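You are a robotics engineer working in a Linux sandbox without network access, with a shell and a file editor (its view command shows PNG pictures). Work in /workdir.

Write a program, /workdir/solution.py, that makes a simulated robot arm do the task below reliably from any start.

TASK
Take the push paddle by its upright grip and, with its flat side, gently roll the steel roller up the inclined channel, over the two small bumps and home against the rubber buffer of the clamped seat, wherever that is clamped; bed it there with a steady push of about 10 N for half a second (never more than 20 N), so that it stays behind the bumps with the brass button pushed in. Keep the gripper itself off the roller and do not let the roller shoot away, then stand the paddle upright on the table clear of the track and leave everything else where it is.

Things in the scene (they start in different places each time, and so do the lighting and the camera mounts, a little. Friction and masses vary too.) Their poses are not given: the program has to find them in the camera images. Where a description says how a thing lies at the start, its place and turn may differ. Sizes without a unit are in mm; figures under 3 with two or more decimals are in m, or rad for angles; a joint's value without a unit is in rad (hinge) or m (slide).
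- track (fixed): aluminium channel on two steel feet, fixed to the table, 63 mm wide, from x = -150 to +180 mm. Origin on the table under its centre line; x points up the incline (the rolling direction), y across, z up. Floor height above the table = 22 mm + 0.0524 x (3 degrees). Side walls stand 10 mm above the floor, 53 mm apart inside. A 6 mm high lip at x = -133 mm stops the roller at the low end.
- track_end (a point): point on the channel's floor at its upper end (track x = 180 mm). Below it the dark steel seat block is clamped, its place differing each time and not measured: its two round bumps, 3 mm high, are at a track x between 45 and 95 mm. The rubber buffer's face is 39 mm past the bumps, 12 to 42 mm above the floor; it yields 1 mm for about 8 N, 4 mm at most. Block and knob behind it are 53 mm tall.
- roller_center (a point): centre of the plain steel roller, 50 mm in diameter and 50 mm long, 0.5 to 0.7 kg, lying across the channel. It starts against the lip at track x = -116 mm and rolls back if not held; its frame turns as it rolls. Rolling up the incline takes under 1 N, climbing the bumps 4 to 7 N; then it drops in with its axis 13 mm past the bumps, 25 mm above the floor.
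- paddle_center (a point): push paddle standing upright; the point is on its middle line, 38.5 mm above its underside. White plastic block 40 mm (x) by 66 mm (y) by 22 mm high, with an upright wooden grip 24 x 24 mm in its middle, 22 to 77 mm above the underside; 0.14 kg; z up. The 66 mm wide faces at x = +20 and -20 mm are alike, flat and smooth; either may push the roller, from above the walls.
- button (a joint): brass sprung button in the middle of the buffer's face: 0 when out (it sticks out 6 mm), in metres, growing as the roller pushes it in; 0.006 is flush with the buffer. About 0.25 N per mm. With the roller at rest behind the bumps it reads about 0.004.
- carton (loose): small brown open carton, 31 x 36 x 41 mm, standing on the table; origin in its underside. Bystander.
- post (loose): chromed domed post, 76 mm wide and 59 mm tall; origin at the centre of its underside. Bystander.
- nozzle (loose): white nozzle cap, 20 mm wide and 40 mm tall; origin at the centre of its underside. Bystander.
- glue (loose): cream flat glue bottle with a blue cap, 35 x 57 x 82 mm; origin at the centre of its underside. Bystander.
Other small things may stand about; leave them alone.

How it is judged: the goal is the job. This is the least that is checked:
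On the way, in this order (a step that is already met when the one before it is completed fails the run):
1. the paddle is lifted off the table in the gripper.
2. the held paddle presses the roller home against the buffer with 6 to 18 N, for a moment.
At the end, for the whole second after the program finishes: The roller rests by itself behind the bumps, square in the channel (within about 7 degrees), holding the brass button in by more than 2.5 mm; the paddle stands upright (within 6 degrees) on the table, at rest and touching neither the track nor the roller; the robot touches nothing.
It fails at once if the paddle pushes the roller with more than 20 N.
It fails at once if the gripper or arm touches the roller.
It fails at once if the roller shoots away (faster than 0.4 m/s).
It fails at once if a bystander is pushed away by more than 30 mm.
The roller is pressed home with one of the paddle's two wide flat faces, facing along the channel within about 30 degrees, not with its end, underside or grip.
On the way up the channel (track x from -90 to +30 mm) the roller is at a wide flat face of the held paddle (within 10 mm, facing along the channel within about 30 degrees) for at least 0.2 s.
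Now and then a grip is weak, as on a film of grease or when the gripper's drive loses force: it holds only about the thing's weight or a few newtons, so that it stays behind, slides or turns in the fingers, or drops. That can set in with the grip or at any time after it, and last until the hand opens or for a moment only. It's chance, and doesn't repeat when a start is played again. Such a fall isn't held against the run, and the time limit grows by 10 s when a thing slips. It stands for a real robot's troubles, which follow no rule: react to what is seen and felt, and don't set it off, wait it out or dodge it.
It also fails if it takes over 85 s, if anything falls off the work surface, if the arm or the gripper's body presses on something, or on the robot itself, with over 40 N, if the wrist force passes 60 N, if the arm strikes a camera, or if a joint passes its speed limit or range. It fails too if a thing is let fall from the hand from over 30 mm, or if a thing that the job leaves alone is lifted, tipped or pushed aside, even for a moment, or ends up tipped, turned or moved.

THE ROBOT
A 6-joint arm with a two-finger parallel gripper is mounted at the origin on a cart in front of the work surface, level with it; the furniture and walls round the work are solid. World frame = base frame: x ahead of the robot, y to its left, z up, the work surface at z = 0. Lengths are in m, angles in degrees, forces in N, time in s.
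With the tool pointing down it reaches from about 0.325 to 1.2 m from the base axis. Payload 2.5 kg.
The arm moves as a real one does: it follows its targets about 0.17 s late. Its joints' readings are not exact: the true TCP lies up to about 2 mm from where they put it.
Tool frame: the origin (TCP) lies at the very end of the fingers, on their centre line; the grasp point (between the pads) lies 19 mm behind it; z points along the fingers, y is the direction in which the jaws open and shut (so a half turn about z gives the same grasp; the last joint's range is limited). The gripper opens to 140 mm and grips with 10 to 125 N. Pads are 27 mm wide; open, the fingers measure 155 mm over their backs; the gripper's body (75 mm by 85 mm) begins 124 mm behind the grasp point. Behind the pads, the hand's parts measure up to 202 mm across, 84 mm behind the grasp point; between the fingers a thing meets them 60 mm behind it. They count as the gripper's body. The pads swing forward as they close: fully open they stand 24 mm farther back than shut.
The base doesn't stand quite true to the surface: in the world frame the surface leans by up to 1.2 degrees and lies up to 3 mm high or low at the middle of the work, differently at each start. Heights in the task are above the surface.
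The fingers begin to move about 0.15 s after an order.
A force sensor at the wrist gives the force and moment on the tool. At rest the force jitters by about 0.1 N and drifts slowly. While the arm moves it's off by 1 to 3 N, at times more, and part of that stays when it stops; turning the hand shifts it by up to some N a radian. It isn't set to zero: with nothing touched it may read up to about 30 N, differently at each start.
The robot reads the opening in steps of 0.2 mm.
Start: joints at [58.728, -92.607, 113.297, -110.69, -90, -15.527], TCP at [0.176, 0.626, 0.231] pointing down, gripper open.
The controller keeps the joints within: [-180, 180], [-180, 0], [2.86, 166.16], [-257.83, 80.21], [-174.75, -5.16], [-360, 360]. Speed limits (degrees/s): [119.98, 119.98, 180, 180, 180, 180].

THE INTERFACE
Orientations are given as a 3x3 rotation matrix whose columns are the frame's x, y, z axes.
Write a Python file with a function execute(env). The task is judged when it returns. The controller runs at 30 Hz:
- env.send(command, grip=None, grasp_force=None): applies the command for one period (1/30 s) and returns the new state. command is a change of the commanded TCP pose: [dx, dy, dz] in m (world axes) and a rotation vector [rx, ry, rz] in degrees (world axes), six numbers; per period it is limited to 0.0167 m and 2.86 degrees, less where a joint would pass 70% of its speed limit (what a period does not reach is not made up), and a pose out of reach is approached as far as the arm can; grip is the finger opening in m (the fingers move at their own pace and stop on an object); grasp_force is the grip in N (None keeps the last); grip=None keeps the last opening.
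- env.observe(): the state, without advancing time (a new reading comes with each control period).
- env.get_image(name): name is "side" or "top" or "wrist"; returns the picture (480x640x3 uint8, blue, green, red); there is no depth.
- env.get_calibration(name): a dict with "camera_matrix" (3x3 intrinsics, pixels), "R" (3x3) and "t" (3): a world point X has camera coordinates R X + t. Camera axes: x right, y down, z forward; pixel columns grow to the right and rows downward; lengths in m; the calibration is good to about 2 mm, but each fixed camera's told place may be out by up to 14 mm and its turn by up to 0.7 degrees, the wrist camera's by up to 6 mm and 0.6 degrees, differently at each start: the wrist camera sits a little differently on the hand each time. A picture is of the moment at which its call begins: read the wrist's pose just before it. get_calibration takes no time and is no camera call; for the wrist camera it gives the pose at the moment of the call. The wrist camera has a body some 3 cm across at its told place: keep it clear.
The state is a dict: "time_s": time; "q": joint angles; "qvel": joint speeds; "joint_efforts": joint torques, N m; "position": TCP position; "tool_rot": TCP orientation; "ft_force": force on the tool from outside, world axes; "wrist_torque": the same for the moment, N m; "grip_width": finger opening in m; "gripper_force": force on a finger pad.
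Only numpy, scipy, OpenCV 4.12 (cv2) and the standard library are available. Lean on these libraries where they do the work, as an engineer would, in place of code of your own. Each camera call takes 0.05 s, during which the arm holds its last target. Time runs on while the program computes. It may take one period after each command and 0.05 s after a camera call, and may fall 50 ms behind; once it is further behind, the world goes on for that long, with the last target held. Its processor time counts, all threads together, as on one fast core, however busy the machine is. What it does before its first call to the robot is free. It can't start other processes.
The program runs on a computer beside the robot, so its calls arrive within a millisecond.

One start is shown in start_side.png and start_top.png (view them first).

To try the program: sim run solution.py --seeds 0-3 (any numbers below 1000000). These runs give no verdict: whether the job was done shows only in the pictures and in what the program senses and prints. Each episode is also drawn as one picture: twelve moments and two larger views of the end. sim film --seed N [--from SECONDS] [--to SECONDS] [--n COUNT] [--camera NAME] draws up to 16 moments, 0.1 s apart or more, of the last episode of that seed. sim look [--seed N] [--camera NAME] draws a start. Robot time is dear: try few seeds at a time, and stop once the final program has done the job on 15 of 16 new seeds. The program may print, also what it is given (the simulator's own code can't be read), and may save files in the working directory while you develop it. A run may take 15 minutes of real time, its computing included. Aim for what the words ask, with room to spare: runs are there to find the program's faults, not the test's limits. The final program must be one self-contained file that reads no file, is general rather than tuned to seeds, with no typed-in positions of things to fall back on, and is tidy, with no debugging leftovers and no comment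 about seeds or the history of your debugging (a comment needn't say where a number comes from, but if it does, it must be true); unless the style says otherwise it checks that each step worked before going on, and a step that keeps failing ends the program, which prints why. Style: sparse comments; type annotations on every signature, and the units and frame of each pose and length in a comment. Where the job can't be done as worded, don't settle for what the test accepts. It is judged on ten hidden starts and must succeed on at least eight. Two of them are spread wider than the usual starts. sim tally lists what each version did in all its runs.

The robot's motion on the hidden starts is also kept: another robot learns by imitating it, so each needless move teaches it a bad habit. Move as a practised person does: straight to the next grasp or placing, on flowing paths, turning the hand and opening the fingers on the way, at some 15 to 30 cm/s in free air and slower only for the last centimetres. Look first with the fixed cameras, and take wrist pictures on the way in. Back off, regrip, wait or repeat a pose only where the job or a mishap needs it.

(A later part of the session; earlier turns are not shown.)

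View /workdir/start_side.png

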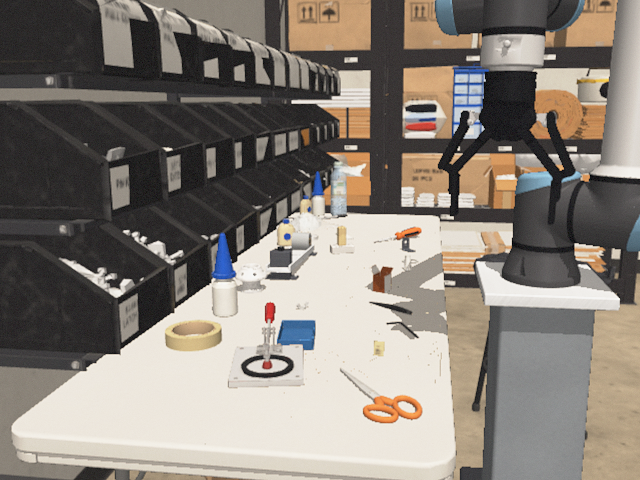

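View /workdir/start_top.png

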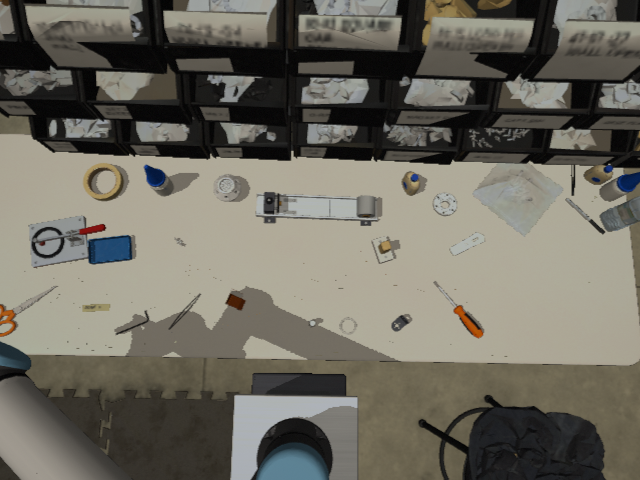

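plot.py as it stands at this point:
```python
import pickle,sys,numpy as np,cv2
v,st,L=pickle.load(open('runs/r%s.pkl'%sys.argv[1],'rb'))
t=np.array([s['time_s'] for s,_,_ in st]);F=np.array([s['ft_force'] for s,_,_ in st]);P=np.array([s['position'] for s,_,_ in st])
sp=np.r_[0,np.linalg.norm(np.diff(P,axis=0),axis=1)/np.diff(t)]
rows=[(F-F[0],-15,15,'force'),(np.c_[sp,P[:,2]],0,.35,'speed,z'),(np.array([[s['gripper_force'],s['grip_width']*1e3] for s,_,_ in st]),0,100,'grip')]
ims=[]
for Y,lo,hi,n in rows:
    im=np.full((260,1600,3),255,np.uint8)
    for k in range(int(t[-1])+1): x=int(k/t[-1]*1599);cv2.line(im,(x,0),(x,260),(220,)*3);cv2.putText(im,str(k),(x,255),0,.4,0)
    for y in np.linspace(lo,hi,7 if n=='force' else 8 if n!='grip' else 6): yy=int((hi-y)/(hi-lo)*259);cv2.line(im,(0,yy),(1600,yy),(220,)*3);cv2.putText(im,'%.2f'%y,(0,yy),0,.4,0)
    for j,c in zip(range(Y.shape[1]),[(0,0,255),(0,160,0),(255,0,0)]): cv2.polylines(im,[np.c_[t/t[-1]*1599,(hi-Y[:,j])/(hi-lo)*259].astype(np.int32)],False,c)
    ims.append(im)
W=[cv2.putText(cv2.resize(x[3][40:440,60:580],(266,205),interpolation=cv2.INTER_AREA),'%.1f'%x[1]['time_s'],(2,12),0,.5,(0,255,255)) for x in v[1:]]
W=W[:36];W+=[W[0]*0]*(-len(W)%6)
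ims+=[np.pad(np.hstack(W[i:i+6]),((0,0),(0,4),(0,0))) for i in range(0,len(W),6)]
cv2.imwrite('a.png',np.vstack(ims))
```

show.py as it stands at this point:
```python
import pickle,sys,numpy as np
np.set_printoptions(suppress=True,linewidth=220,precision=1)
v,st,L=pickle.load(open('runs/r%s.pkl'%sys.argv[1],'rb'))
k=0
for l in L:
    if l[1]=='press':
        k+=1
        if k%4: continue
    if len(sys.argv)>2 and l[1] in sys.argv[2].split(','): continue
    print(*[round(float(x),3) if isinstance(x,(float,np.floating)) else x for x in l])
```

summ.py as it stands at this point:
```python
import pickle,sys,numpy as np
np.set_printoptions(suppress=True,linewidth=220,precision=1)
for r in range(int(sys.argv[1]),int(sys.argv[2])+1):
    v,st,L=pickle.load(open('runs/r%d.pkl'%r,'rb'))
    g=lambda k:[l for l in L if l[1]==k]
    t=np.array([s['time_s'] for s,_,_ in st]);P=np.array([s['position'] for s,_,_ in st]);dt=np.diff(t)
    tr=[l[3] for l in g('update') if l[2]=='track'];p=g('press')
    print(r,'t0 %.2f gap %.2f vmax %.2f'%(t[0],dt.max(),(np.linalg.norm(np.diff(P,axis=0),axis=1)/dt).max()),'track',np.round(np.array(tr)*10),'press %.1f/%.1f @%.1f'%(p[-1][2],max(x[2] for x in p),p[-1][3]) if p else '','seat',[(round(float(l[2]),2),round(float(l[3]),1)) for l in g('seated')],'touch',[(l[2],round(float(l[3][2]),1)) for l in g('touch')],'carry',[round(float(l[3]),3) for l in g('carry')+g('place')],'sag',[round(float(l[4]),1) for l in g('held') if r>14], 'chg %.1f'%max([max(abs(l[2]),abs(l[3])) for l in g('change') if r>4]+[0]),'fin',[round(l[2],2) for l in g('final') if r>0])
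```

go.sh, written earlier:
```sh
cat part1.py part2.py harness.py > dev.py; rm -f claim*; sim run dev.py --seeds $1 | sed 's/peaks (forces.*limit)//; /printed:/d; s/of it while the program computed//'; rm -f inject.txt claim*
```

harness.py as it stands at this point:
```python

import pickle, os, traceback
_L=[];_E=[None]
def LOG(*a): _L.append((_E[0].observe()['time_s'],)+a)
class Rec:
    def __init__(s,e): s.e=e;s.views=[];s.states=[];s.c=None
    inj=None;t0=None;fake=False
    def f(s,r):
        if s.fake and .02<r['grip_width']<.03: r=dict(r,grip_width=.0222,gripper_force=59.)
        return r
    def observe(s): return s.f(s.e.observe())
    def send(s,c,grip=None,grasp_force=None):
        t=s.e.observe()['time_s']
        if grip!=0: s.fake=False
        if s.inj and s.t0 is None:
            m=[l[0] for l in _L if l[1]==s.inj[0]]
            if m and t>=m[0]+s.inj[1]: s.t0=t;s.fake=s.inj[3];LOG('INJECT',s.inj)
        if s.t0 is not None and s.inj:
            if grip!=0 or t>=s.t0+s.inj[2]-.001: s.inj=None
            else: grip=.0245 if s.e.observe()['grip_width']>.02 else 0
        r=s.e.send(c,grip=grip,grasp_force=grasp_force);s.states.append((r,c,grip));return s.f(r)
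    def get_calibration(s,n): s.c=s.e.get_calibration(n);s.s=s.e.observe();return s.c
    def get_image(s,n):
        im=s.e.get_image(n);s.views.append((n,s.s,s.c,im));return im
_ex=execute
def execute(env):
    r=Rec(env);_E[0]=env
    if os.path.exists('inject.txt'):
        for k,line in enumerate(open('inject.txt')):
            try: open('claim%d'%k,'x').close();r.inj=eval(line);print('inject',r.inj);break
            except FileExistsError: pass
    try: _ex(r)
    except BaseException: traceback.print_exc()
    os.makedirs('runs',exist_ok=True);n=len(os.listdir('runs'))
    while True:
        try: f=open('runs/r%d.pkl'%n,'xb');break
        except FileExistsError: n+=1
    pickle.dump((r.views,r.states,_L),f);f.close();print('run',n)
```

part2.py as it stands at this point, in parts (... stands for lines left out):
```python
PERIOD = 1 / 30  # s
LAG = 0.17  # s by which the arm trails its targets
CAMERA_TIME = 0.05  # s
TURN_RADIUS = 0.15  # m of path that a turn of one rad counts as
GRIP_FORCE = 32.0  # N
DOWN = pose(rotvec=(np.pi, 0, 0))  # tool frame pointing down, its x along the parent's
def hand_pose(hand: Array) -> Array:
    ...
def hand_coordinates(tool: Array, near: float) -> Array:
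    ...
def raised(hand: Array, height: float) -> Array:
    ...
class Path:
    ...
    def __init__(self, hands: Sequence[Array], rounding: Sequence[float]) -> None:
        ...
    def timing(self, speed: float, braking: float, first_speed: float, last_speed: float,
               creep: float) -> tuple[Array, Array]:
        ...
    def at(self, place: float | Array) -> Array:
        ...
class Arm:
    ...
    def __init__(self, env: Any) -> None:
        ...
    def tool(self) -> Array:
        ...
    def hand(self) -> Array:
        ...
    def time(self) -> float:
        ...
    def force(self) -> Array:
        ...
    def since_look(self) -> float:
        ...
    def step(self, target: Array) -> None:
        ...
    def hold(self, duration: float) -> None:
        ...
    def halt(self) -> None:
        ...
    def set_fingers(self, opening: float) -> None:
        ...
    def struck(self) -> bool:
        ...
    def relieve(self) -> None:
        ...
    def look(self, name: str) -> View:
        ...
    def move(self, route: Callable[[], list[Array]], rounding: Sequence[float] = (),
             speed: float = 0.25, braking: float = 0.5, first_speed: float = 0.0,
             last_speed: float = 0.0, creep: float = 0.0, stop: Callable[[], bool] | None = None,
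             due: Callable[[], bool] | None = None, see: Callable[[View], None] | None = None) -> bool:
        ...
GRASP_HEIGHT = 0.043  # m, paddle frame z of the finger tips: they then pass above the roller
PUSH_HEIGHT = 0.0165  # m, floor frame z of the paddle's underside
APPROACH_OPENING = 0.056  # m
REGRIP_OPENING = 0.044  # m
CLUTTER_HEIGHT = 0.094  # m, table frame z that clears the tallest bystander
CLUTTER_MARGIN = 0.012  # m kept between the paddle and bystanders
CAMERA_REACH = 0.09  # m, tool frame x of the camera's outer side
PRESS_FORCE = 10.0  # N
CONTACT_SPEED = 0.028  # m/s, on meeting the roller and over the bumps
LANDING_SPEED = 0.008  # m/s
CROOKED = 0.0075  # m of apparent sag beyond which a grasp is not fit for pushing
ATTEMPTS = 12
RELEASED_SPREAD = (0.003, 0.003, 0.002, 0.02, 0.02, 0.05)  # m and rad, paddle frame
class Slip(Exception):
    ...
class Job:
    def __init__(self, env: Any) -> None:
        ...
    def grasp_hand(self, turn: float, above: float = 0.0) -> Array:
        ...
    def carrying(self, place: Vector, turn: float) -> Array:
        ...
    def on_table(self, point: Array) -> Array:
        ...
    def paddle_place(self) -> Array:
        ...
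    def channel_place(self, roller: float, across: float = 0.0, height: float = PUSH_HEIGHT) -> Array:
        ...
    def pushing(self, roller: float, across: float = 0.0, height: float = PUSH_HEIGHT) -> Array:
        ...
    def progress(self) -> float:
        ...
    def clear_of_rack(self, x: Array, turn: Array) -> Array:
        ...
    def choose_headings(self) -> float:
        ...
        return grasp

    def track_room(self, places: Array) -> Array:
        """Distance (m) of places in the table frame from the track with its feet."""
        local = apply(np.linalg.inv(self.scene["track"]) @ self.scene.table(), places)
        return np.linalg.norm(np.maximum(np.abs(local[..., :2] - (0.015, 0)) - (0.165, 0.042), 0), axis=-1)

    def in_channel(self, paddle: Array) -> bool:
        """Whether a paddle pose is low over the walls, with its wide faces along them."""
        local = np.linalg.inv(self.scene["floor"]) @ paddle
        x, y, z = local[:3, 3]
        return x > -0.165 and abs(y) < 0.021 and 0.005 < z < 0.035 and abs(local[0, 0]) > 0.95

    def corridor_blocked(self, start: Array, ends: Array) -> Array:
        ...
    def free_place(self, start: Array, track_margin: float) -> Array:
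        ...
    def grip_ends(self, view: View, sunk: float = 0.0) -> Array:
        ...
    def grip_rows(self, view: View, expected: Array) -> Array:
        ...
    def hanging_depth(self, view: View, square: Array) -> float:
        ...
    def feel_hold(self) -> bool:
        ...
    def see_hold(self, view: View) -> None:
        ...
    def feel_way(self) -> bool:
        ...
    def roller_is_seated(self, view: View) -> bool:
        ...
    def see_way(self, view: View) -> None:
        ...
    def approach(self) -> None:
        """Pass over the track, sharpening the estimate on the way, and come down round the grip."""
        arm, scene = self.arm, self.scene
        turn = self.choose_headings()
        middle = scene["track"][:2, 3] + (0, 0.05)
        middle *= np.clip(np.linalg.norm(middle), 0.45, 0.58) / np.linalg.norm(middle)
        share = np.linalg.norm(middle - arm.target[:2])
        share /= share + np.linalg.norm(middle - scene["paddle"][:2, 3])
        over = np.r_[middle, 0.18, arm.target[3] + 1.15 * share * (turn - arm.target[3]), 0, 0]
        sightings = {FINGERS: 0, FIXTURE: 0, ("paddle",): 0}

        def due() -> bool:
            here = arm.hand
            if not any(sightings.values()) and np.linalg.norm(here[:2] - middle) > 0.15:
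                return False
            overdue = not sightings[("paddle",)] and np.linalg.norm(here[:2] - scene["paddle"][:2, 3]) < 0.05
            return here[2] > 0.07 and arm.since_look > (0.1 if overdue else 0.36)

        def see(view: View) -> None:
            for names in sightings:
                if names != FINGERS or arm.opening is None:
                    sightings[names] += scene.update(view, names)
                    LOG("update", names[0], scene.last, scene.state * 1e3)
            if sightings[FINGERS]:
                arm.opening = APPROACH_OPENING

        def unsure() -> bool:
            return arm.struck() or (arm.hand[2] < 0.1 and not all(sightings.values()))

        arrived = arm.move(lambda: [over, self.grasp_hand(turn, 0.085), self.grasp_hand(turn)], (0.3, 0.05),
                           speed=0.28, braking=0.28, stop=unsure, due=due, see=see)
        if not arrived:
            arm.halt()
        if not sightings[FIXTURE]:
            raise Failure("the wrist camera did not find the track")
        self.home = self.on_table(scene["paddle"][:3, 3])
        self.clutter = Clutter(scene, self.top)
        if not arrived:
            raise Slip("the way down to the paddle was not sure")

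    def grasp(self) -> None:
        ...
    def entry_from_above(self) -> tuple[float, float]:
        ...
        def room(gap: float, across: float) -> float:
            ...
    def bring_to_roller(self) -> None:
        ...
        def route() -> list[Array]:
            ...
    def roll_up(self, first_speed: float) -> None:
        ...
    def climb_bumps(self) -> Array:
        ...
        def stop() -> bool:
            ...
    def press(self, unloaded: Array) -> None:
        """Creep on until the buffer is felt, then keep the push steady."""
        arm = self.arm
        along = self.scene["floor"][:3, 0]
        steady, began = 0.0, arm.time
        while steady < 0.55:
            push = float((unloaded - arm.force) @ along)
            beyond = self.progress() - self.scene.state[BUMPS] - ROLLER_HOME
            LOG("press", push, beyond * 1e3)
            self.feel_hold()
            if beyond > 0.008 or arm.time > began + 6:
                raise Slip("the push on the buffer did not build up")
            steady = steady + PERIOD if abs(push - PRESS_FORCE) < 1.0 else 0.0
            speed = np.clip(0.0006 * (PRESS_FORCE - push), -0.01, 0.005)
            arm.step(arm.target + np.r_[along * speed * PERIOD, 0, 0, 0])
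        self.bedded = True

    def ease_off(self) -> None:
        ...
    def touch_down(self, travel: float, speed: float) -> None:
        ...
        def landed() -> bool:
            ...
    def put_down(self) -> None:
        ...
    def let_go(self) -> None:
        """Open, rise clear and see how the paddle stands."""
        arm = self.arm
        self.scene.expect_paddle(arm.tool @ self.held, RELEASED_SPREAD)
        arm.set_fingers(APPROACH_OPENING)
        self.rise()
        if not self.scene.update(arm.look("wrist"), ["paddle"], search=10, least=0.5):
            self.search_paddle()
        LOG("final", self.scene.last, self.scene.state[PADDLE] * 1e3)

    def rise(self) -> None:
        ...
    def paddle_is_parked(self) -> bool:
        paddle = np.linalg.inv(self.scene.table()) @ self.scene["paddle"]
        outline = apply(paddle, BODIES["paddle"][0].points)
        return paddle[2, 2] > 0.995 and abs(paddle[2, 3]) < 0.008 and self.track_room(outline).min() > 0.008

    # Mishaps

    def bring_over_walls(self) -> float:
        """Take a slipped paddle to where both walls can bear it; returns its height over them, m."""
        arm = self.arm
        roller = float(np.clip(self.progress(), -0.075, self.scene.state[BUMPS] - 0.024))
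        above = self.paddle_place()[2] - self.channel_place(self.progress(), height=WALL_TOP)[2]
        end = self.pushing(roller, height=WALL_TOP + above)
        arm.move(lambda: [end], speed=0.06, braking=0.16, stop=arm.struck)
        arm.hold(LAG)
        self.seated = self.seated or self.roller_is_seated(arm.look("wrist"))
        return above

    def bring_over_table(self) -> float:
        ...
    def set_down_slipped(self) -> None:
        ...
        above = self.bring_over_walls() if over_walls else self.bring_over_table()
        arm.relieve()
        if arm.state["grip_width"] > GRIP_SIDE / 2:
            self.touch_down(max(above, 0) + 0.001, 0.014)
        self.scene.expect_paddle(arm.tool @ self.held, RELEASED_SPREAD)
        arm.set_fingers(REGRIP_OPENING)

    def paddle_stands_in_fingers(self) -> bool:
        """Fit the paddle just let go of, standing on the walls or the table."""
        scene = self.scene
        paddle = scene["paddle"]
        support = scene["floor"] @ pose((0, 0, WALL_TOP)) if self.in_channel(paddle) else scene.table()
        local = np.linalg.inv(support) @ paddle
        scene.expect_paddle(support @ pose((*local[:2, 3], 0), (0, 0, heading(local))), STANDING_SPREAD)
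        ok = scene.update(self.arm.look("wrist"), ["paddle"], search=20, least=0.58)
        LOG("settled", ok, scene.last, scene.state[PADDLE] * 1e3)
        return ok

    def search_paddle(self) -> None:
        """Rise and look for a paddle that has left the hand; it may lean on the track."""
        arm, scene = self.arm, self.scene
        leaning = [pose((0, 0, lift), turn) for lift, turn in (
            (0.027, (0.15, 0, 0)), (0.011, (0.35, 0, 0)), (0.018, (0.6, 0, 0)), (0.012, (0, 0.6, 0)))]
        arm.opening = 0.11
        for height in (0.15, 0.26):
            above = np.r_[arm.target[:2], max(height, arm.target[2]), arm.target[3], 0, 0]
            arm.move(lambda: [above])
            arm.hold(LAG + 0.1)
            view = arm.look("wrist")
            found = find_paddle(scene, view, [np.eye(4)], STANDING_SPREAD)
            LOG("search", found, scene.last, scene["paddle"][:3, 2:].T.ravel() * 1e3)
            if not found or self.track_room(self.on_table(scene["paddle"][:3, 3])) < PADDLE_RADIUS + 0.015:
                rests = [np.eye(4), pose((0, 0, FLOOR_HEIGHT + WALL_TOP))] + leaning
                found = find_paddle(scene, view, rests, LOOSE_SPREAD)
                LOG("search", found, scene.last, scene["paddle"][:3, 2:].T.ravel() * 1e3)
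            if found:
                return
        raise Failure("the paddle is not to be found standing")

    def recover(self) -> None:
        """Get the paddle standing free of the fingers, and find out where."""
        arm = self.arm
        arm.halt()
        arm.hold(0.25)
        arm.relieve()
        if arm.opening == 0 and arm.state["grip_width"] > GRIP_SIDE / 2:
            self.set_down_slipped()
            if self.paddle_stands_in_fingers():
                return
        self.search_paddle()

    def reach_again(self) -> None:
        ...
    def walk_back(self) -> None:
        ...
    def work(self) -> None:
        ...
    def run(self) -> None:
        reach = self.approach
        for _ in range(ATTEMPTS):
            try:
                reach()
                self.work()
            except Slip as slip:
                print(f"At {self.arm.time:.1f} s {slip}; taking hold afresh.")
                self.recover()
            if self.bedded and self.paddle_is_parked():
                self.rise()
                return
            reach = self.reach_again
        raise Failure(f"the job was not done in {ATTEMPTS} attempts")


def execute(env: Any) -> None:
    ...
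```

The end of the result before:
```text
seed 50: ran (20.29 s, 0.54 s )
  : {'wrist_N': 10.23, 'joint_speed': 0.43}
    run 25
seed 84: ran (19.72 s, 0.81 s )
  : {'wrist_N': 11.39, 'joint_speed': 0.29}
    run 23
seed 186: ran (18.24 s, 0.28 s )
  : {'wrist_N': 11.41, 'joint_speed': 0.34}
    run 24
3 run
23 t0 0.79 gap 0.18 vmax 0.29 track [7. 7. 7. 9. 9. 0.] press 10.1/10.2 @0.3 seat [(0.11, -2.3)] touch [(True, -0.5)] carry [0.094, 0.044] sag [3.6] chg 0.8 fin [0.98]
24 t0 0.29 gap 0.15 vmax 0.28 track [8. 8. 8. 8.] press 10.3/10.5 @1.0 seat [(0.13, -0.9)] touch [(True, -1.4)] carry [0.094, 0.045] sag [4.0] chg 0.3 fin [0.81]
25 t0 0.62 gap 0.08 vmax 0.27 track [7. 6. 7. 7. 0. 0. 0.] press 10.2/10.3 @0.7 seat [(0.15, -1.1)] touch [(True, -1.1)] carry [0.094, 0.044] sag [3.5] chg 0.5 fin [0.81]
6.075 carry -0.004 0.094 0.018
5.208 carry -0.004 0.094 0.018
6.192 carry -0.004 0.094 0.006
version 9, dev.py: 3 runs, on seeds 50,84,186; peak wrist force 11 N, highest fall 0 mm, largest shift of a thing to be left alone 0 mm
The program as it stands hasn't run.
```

```bash
cd /workdir; python3 plot.py 24; cat > inject.txt <<'E'
('held',1.3,0.6,True)
('held',2.0,0.6,True)
('held',2.35,9,True)
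('press',-0.75,9,False)
E
sed -i "s/if m and t>=m\[0\]+s.inj\[1\]/if s.inj[1]<0: m=[l[0]+1.15 for l in _L if l[1]=='way'][-1:] if _L[-1:] and _L[-1][1]=='way' and sum(l[1]=='way' for l in _L)>1 and _L[-1][0]-[l[0] for l in _L if l[1]=='way'][-2]>.8 else []\n            if m and t>=m[0]+s.inj[1]/" harness.py; bash go.sh 23,52,45,60 | grep -v drawn;  for i in 26 27 28 29; do echo == $i; python3 show.py $i press,update,change,way | paste -sd'|' ; done; sim tally | tail -2
```

View /workdir/a.png

```text
seed 23: ran (23.7 s, 0.27 s )
  : {'wrist_N': 20.38, 'joint_speed': 0.27}
    inject ('held', 2.0, 0.6, True)
    At 8.1 s the paddle slid in the fingers; taking hold afresh.
    At 11.8 s the grip gave way; taking hold afresh.
    run 28
seed 52: ran (15.11 s, 1.79 s )
  : {'wrist_N': 4.85, 'joint_speed': 0.3}
    inject ('held', 2.35, 9, True)
    At 8.0 s the paddle slid in the fingers; taking hold afresh.
    Gave up: the paddle is not to be found standing.
    run 26
seed 45: ran (22.0 s, 0.27 s )
  : {'wrist_N': 12.18, 'joint_speed': 0.44}
    inject ('press', -0.75, 9, False)
    At 10.5 s the grip gave way; taking hold afresh.
    run 27
seed 60: ran (23.64 s, 0.49 s )
  : {'wrist_N': 10.53, 'joint_speed': 0.33}
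    inject ('held', 1.3, 0.6, True)
    At 7.1 s the paddle slid in the fingers; taking hold afresh.
    run 29
4 run
== 26
5.25 held [ 0.1 -0.2 43.2] [ 2.3 -2.1] 4.519 32.085 23.129|5.25 carry -0.004 0.094 0.0|7.617 INJECT ('held', 2.35, 9, True)|8.4 slipped 25.805 [469.9  -6.2  49.3] 59.0 0.022|9.65 touch True [437.4   0.   45.4]|10.067 settled False 0.361 [0. 0. 0. 0. 0. 0.]|11.133 search False 0.386 [   2.3   -7.6 1000.   363.8  210.6   -1.5]|11.708 search False 0.538 [   1.9 -570.9  821.   363.7  234.3   16.7]|12.992 search False 0.432 [   2.3   -7.6 1000.   364.3  212.1   -1.5]|13.808 search False 0.561 [ 510.6  238.7  826.   176.6 -267.3    7.3]
== 27
5.567 held [ 0.   0.2 43.2] [ 1.6 -1.6] 3.284 32.186 23.129|5.567 carry 0.006 0.094 0.0|10.35 INJECT ('press', -0.75, 9, False)|11.5 seated 0.32 -34.522|11.667 touch True [598.4 124.1  38. ]|12.083 settled True 0.883 [ 0.4  0.6 -0.  -0.  -0.1  2.3]|12.867 held [ 0.3 -1.9 43.3] [ 2.5 -1. ] 3.003 32.082 23.129|16.65 seated 0.156 -2.243|16.65 place [476.  121.7   0. ] 0.094|19.35 touch True [476.  121.7   0.6]|20.7 final 0.861 [ 0.9 -0.6 -0.6  3.2 -5.3  7.1]
== 28
5.7 held [ 0.3 -0.  43.2] [ 2.6 -2.5] 4.95 32.411 23.129|5.7 carry -0.004 0.094 0.0|7.717 INJECT ('held', 2.0, 0.6, True)|9.533 seated 0.353 -169.629|9.7 touch True [ 566.1 -113.4   50.5]|10.117 settled True 0.884 [ -5.    0.5   0.   -0.   -0.  -10.3]|11.3 held [ 0.4 -7.1 43.4] [ 3. -2.] 4.54 32.166 23.129|12.517 seated 0.34 -135.332|12.683 touch True [570.5 -89.8  31.7]|13.1 settled True 0.889 [-2.4 -0.5 -0.  -0.  -0.  -6.2]|13.883 held [ 0.5 -4.5 43.4] [ 3.3 -1.7] 4.27 32.157 23.129|19.017 seated 0.109 -2.018|19.017 place [479.5  35.6   0. ] 0.045|21.05 touch True [479.4  35.6  -0.1]|22.4 final 0.927 [  0.4  -1.2  -0.2  -0.7 -10.    1.1]
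== 29
5.408 held [ 0.2 -0.  43.2] [ 2.9 -1.4] 3.874 31.468 23.129|5.408 carry 0.006 0.094 0.0|6.725 INJECT ('held', 1.3, 0.6, True)|8.208 search True 0.949 [  -5.9   -9.1  999.9  491.7 -286.9   -3.9]|8.375 search True 0.996 [  -5.7   -9.6  999.9  492.2 -287.    -8.6]|10.442 held [ 0.1  0.1 43.1] [ 2.5 -0.4] 2.054 32.108 23.129|10.442 carry 0.006 0.094 0.0|18.408 seated 0.139 -1.44|18.408 place [ 438.  -146.9    0. ] 0.044|20.942 touch True [ 437.9 -146.9   -4.4]|22.292 final 0.993 [-0.  -0.2  0.1  7.3 -2.1 -2.9]
version 10, dev.py: 4 runs, on seeds 23,45,52,60; peak wrist force 20 N, highest fall 73 mm, largest shift of a thing to be left alone 0 mm
The program as it stands hasn't run.
```

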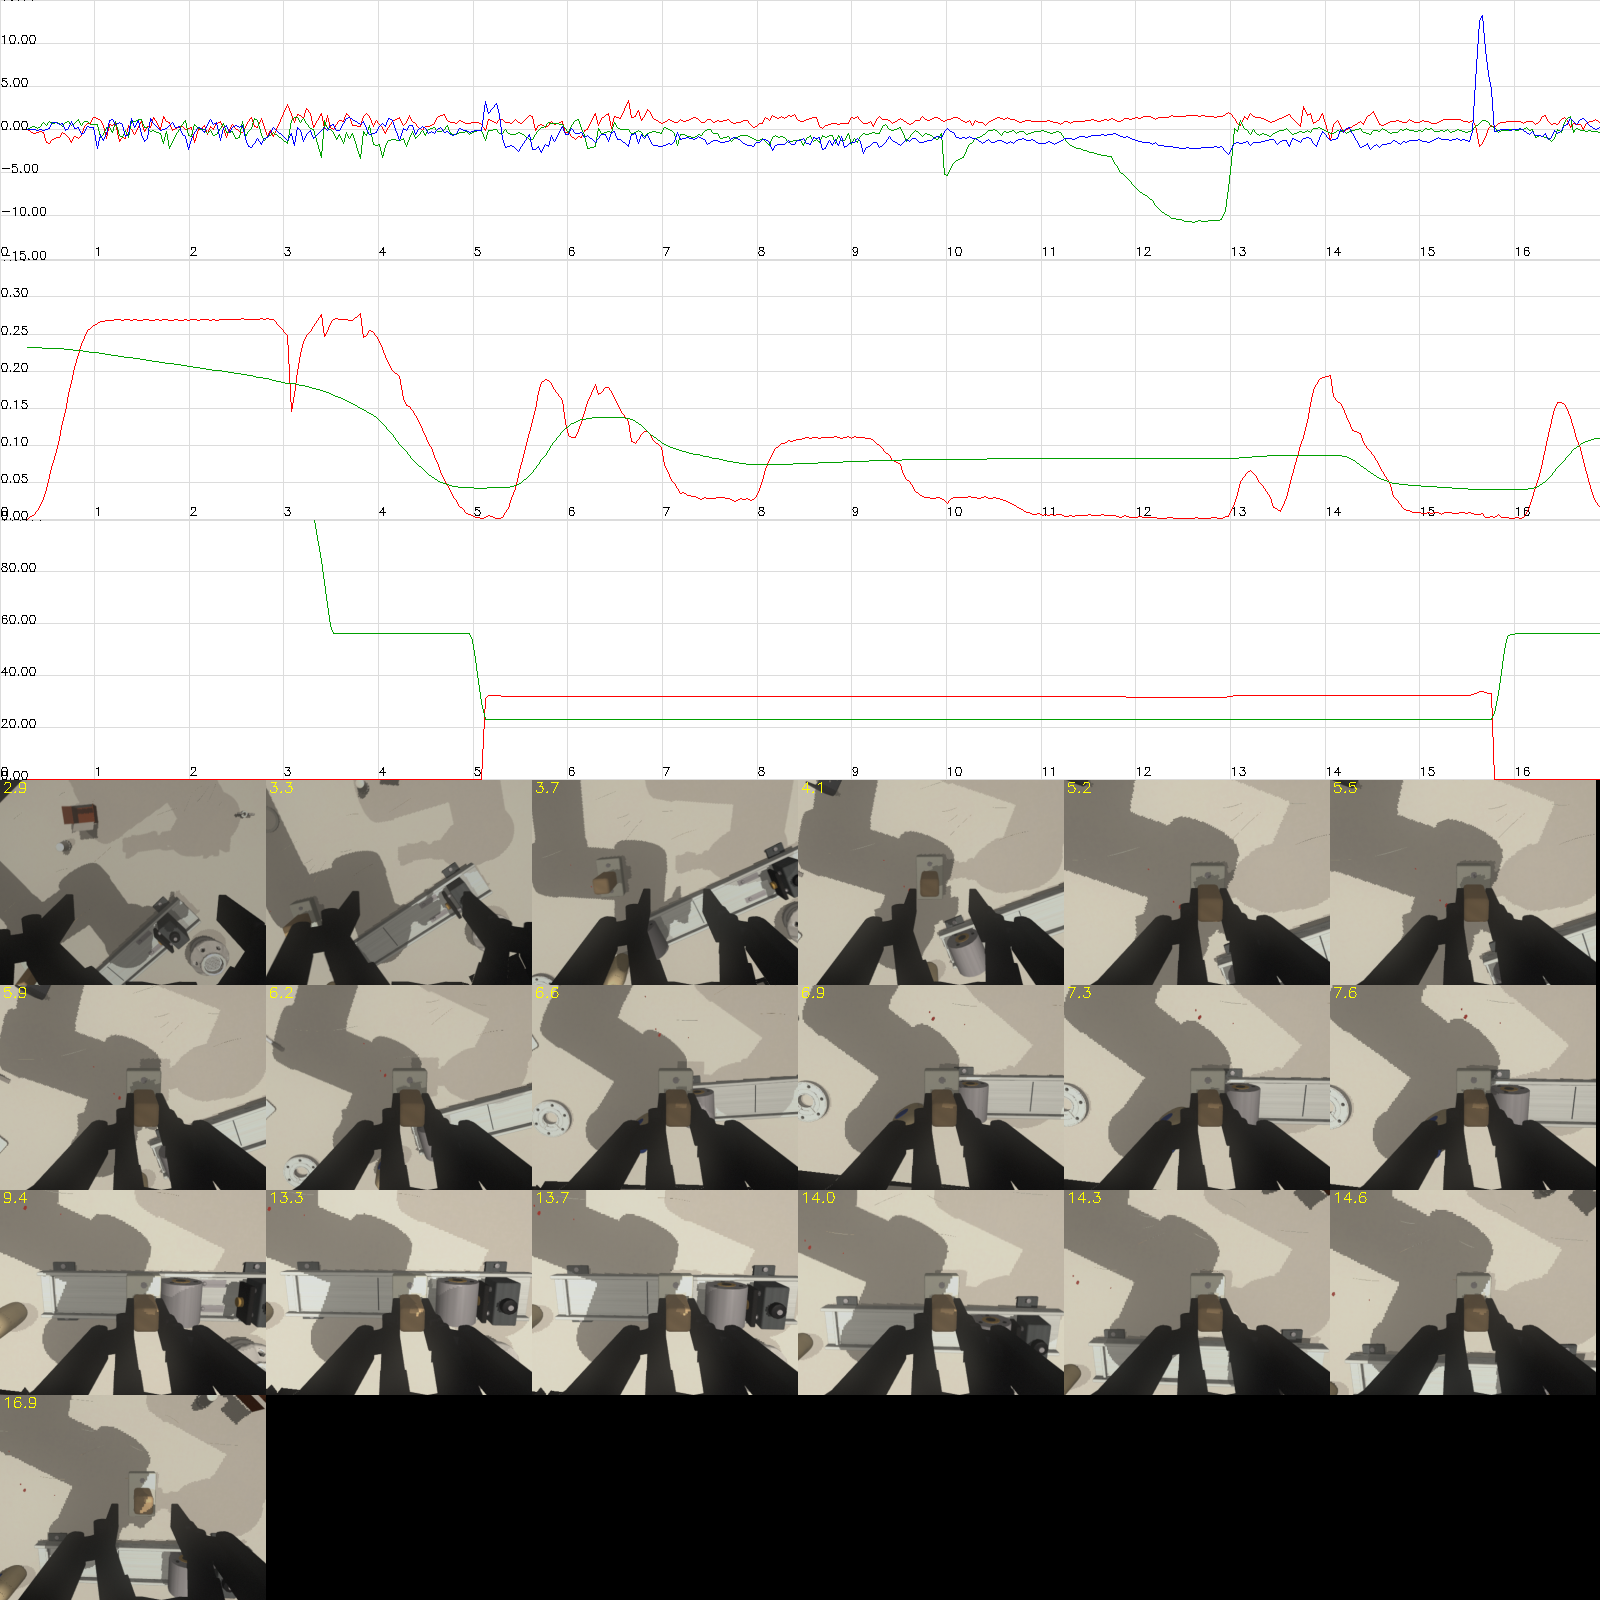

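```bash
cd /workdir; python3 -c "
import pickle,cv2,dbg
v,st,L=pickle.load(open('runs/r26.pkl','rb'))
cv2.imwrite('a.png',dbg.grid([cv2.putText(x[3].copy(),'%.1f'%x[1]['time_s'],(5,20),0,.7,(0,255,255)) for x in v[-9:]],3))"
```

View /workdir/a.png

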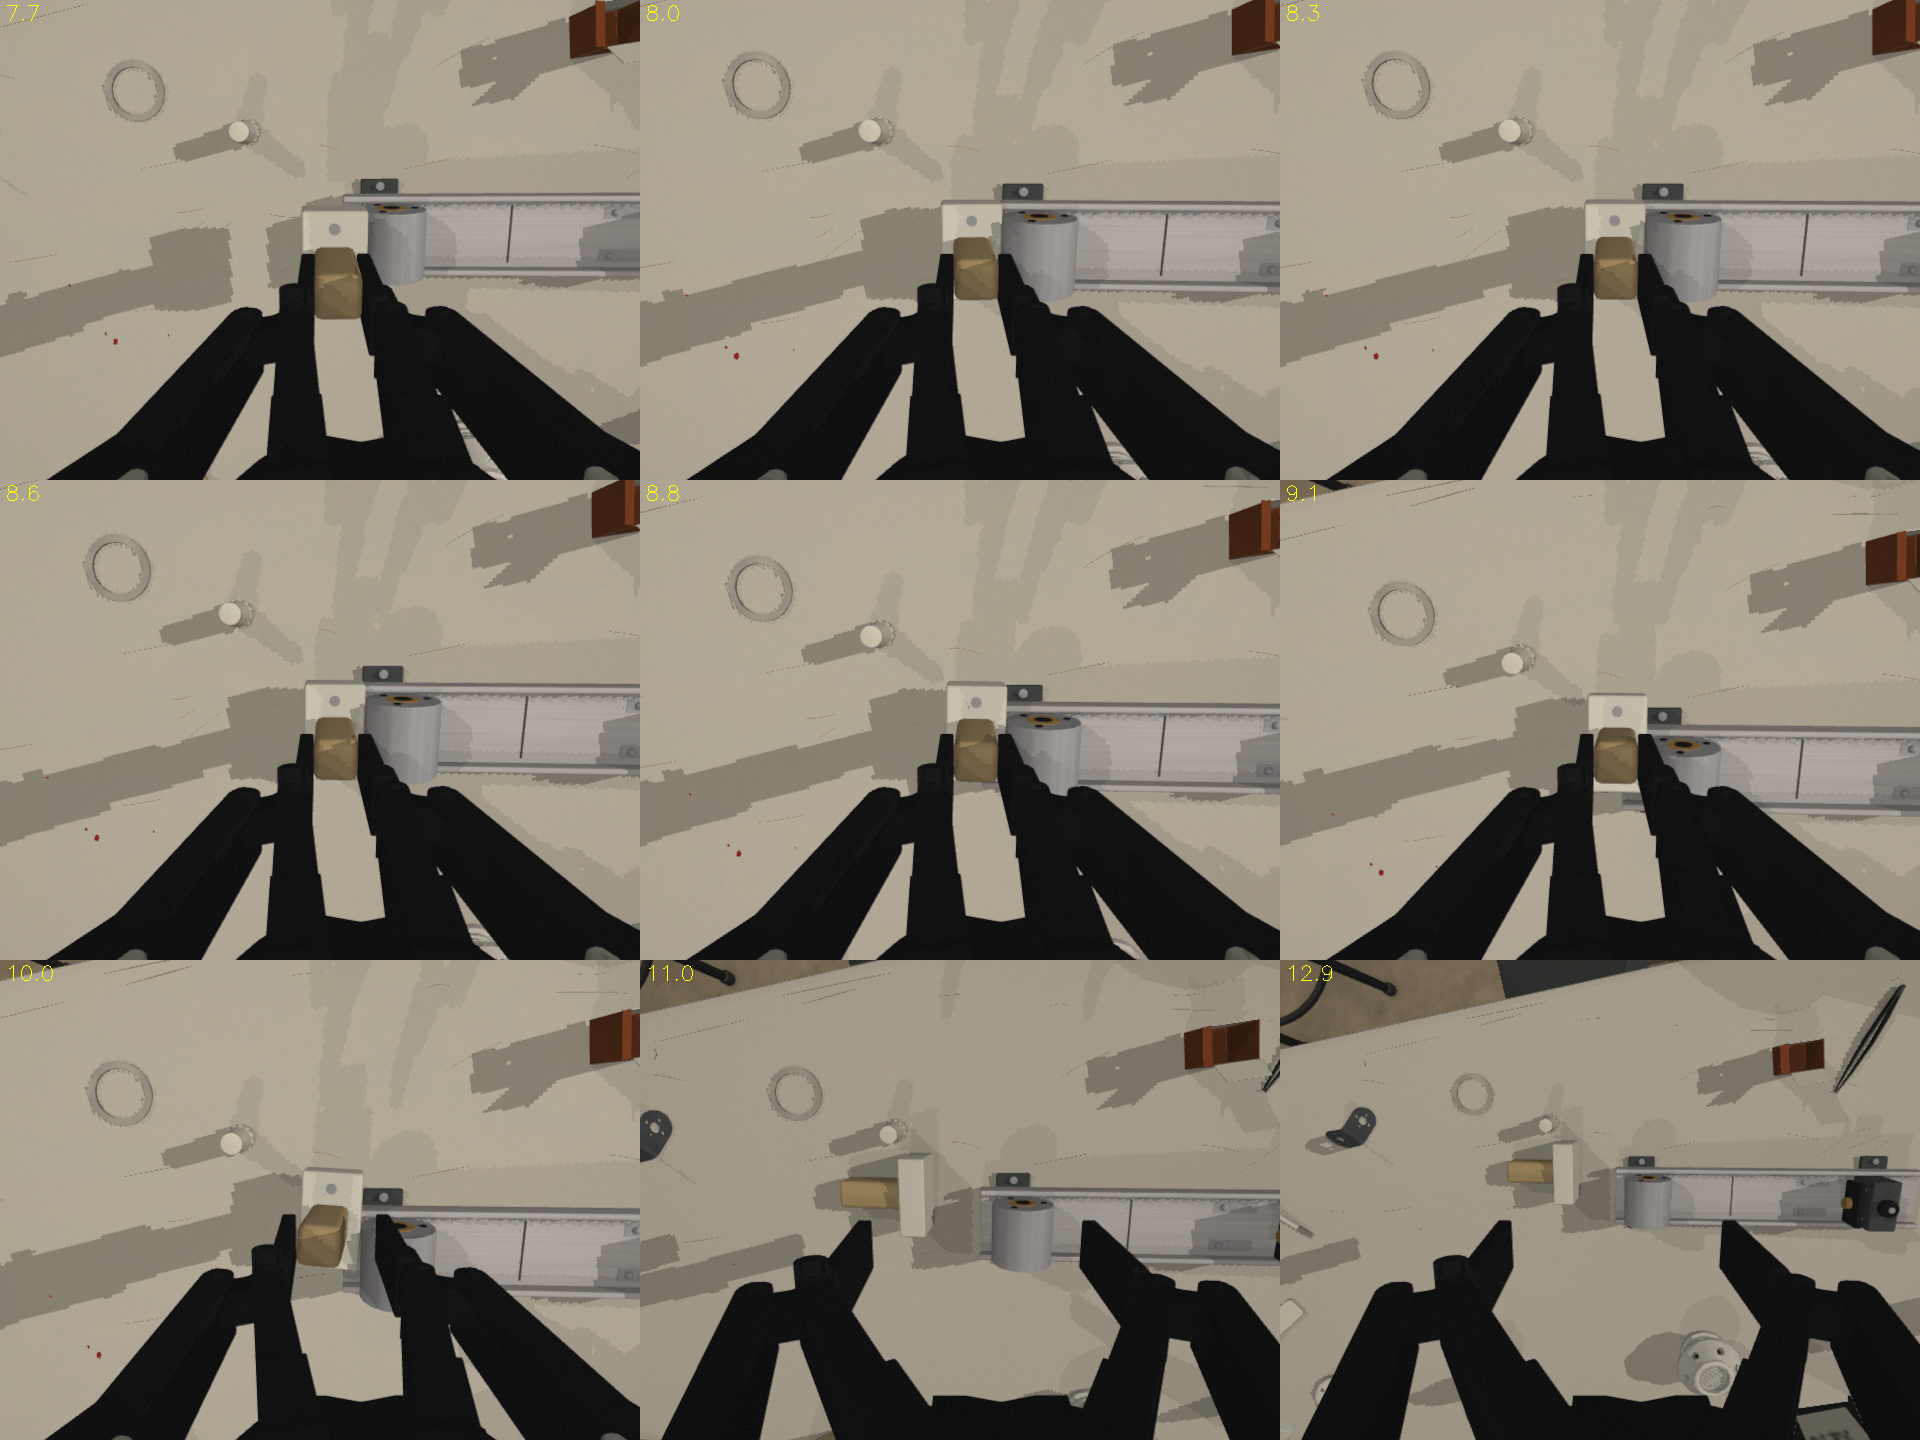

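```bash
cd /workdir; python3 - <<'E'
s=open('part2.py').read()
a=s.index("    def bring_over_walls");b=s.index("    def paddle_stands_in_fingers")
s=s[:a]+'''    def bring_over_walls(self, depth: float) -> float:
        """Take a paddle hanging `depth` m low to where both walls can bear it; returns the m left."""
        arm = self.arm
        roller = float(np.clip(self.progress(), -0.075, self.scene.state[BUMPS] - 0.024))
        _, across, height = apply(np.linalg.inv(self.scene["floor"]) @ arm.tool, self.held[:3, 3])
        height = min(height, PUSH_HEIGHT + depth)
        route = [self.pushing(self.progress(), across, height), self.pushing(roller, 0.0, height)]
        arm.move(lambda: route, [0.003], speed=0.035, braking=0.16, stop=arm.struck)
        arm.hold(LAG)
        self.seated = self.seated or self.roller_is_seated(arm.look("wrist"))
        return height - WALL_TOP

    def bring_over_table(self, depth: float) -> float:
        """Take a paddle hanging `depth` m low to just over a clear place; returns the m left."""
        arm = self.arm
        start = place = self.paddle_place()
        outline = self.on_table(apply(arm.tool @ self.held, BODIES["paddle"][0].points))
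        near_clutter = (self.clutter.room(outline).min() < CLUTTER_MARGIN
                        and np.linalg.norm(start[:2] - self.home[:2]) > 0.015)
        if near_clutter or self.track_room(outline).min() < 0.002:
            place = self.free_place(start, 0.003)
            height = start[2] + (depth if start[2] > 0.07 else 0.0)
            route = [self.carrying((*point[:2], height), arm.target[3]) for point in (start, place)]
            arm.move(lambda: route, [0.006], speed=0.08, braking=0.2, stop=arm.struck)
        low = self.carrying((*place[:2], min(start[2], depth + 0.008)), arm.target[3])
        try:
            arm.move(lambda: [low], speed=0.06, braking=0.2, stop=arm.struck,
                     due=lambda: arm.since_look > 0.2, see=self.see_hold)
        except Slip:
            arm.halt()
        return self.paddle_place()[2]

    def set_down_slipped(self) -> None:
        """Stand a paddle that is still between the pads on the walls or the table, and let go of it."""
        arm = self.arm
        view = arm.look("wrist")
        depth = self.hanging_depth(view, self.held_rows) + self.sag
        self.held_rows = self.grip_rows(view, self.held_rows)
        LOG("slipped", depth * 1e3, self.paddle_place() * 1e3, self.progress(), arm.state["gripper_force"], arm.state["grip_width"])
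        past_wall_ends = self.progress() > ROLLER_START - 0.008
        if past_wall_ends and self.in_channel(arm.tool @ self.held, 0.085):
            above = self.bring_over_walls(depth)
        else:
            above = self.bring_over_table(depth)
        arm.relieve()
        if arm.state["grip_width"] > GRIP_SIDE / 2:
            self.touch_down(max(above, 0) + 0.001, 0.014)
        self.scene.expect_paddle(arm.tool @ self.held, RELEASED_SPREAD)
        arm.set_fingers(REGRIP_OPENING)

'''+s[b:]
s=s.replace('''    def in_channel(self, paddle: Array) -> bool:
        """Whether a paddle pose is low over the walls, with its wide faces along them."""''','''    def in_channel(self, paddle: Array, highest: float = 0.045) -> bool:
        """Whether a paddle pose faces along the channel, over it up to floor frame z = highest (m)."""''').replace("x > -0.165 and abs(y) < 0.021 and 0.005 < z < 0.035","x > -0.17 and abs(y) < 0.021 and 0.003 < z < highest")
s=s.replace('''    def paddle_stands_in_fingers(self) -> bool:
        """Fit the paddle just let go of, standing on the walls or the table."""''','''    def fit_standing(self, view: View) -> bool:
        """Fit the paddle near where it is expected, standing flat on the walls or the table."""''').replace('scene.update(self.arm.look("wrist"), ["paddle"], search=20','scene.update(view, ["paddle"], search=20').replace("self.paddle_stands_in_fingers()",'self.fit_standing(arm.look("wrist"))')
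s=s.replace('''            if found:
                return
        raise Failure("the paddle is not to be found standing")''','''            if found and (scene["paddle"][2, 2] < 0.995 or self.fit_standing(view)):
                return
        raise Failure("the paddle is not to be found standing; it may have toppled")''')
s=s.replace('''            if not any(sightings.values()) and np.linalg.norm(here[:2] - middle) > 0.15:
                return False
''','''            if not sightings[FIXTURE] and here[1] > middle[1] + (0.13 if sightings[FINGERS] else 0.25):
                return False
''').replace('''            for names in sightings:
                if names != FINGERS or arm.opening is None:
                    sightings[names] += scene.update(view, names)
                    LOG("update", names[0], scene.last, scene.state * 1e3)
''','''            for names in (FIXTURE, ("paddle",)) if sightings[FINGERS] else (FINGERS,):
                sightings[names] += scene.update(view, names)
                LOG("update", names[0], scene.last, scene.state * 1e3)
''').replace("here[1] > middle[1] + (0.13 if sightings[FINGERS] else 0.25)","(middle - here[:2]) @ onward > (0.15 if sightings[FINGERS] else 0.27)").replace("        sightings = {FINGERS: 0","        onward = (middle - arm.target[:2]) / np.linalg.norm(middle - arm.target[:2])\n        sightings = {FINGERS: 0").replace('"the wrist camera did not find the track"','"the wrist camera did not find the fingers and the track"')
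s=s.replace("        self.bedded = True\n",'        self.bedded = True\n        print(f"Bedded the roller with {push:.1f} N, {1000 * beyond:+.1f} mm from where the buffer was seen.")\n')
s=s.replace("                self.rise()\n                return\n",'                self.rise()\n                print("The roller is seated and the paddle stands clear of the track.")\n                return\n')
open('part2.py','w').write(s)
E
cat > inject.txt <<'E'
('held',2.35,9,True)
('held',1.25,9,True)
('held',0.0,9,True)
E
bash go.sh 52,63,90 | grep -v drawn;  for i in 30 31 32; do echo == $i; python3 show.py $i press,update,change,way | paste -sd'|' ; done; python3 summ.py 30 32; sim tally | tail -2
```

```text
seed 52: ran (22.67 s, 0.27 s )
  : {'wrist_N': 10.39, 'joint_speed': 0.29}
    inject ('held', 2.35, 9, True)
    At 8.0 s the paddle slid in the fingers; taking hold afresh.
    Bedded the roller with 10.2 N, +0.9 mm from where the buffer was seen.
    The roller is seated and the paddle stands clear of the track.
    run 31
seed 63: ran (20.27 s, 0.25 s )
  : {'wrist_N': 11.4, 'joint_speed': 0.32}
    inject ('held', 0.0, 9, True)
    At 5.6 s the paddle slid in the fingers; taking hold afresh.
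    Bedded the roller with 10.2 N, +0.9 mm from where the buffer was seen.
    The roller is seated and the paddle stands clear of the track.
    run 30
seed 90: ran (38.03 s, 3.19 s )
  : {'wrist_N': 23.97, 'joint_speed': 0.39}
    inject ('held', 1.25, 9, True)
    At 7.1 s the paddle slid in the fingers; taking hold afresh.
    At 26.2 s the fingers did not close flat on the grip; taking hold afresh.
    At 32.7 s the hand met something on the way to the paddle; taking hold afresh.
    Gave up: the paddle is not to be found standing; it may have toppled.
    run 32
3 run
== 30
5.283 held [-0.2 -0.2 43.2] [ 3.2 -1.2] 3.574 32.435 23.129|5.283 carry -0.004 0.094 0.0|5.283 INJECT ('held', 0.0, 9, True)|6.017 slipped 10.216 [ 533.7 -227.9    7.5] -0.174 59.0 0.022|6.717 touch False [ 533.7 -227.9    0.9]|7.133 settled True 0.798 [-0.5  0.3 -0.   0.   0.1  9. ]|7.717 held [-0.1 -0.1 43.1] [ 2.4 -1.9] 4.158 32.1 23.129|7.717 carry -0.004 0.094 0.0|15.517 seated 0.22 -1.072|15.517 place [418.9   4.1   0. ] 0.044|17.617 touch True [418.9   4.1  -1.1]|18.967 final 0.945 [-0.2  0.  -0.8 -3.4  2.2 -5.6]
== 31
5.25 held [ 0.1 -0.1 43.2] [ 2.3 -2.1] 4.447 32.083 23.129|5.25 carry -0.004 0.094 0.0|7.617 INJECT ('held', 2.35, 9, True)|8.4 slipped 25.501 [470.   -6.3  49.2] -0.112 59.0 0.022|9.817 seated 0.288 -145.821|11.683 touch False [477.4  29.2  26.8]|12.1 settled True 0.906 [-0.7  1.2 -0.  -0.  -0.  -4.4]|12.85 held [ 0.4 -2.9 43.3] [ 3.  -1.3] 3.703 31.906 23.129|17.917 seated 0.165 -2.11|17.917 place [602.2 123.8   0. ] 0.044|20.017 touch True [602.1 123.8  -0.9]|21.367 final 0.979 [ 0.3 -0.6 -0.3  1.1 -6.3  1.1]
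== 32
5.433 held [ 0.1 -0.2 43.2] [ 2.8 -1. ] 3.109 31.402 23.129|5.433 carry -0.004 0.094 -0.018|6.683 INJECT ('held', 1.25, 9, True)|7.633 slipped 42.876 [ 495.6 -154.5   95.6] -0.16 59.0 0.022|18.75 touch True [ 503.5 -173.2    2.2]|19.267 settled False 0.154 [0. 0. 0. 0. 0. 0.]|20.533 search False 0.15 [ -10.2   -1.3  999.9  522.6 -144.    -2.6]|21.158 search False 0.35 [-449.8  351.   821.3  667.6 -222.7   16.8]|22.433 search False 0.246 [ -10.2   -1.3  999.9  246.  -270.3   -5.6]|22.65 search True 0.601 [ -60.3  590.7  804.7  524.6 -175.2   16.2]|26.283 held [-0. -0. 43.] [nan nan] 34.0 0.0 0.0|27.933 search False 0.38 [ -10.6   -1.4  999.9  530.9 -139.3   -2.5]|28.442 search False 0.58 [ 116.9  549.4  827.4  524.2 -167.3    9.4]|29.717 search False 0.555 [ -10.6   -1.4  999.9  531.1 -140.3   -2.5]|29.9 search True 0.658 [  65.4  528.9  846.2  527.4 -162.7    3.8]|34.35 search False 0.236 [ -10.9   -1.6  999.9  276.4 -287.1   -5.6]|34.883 search False 0.378 [  22.5 -147.3  988.8  301.7 -267.2   21.7]|36.15 search False 0.237 [ -10.9   -1.6  999.9  536.5 -143.3   -2.5]|36.675 search False 0 [ 236.   507.4  828.8  259.2 -358.3   12.1]
30 t0 0.33 gap 0.08 vmax 0.29 track [7. 8. 9. 9. 8.] press 10.2/10.4 @0.9 seat [(0.22, -1.1)] touch [(False, 0.9), (True, -1.1)] carry [0.094, 0.094, 0.044] sag [3.6, 4.2] chg 6.6 fin [0.94]
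31 t0 0.30 gap 0.13 vmax 0.29 track [8. 8. 8. 7. 6. 0.] press 10.2/10.3 @0.9 seat [(0.29, -145.8), (0.16, -2.1)] touch [(False, 26.8), (True, -0.9)] carry [0.094, 0.044] sag [4.4, 3.7] chg 18.9 fin [0.98]
32 t0 0.37 gap 0.76 vmax 0.29 track [9. 8. 9. 8. 6. 0.]  seat [] touch [(True, 2.2)] carry [0.094] sag [3.1, 34.0] chg 8.3 fin []
version 11, dev.py: 3 runs, on seeds 52,63,90; peak wrist force 24 N, highest fall 57 mm, largest shift of a thing to be left alone 0 mm
The program as it stands hasn't run.
```

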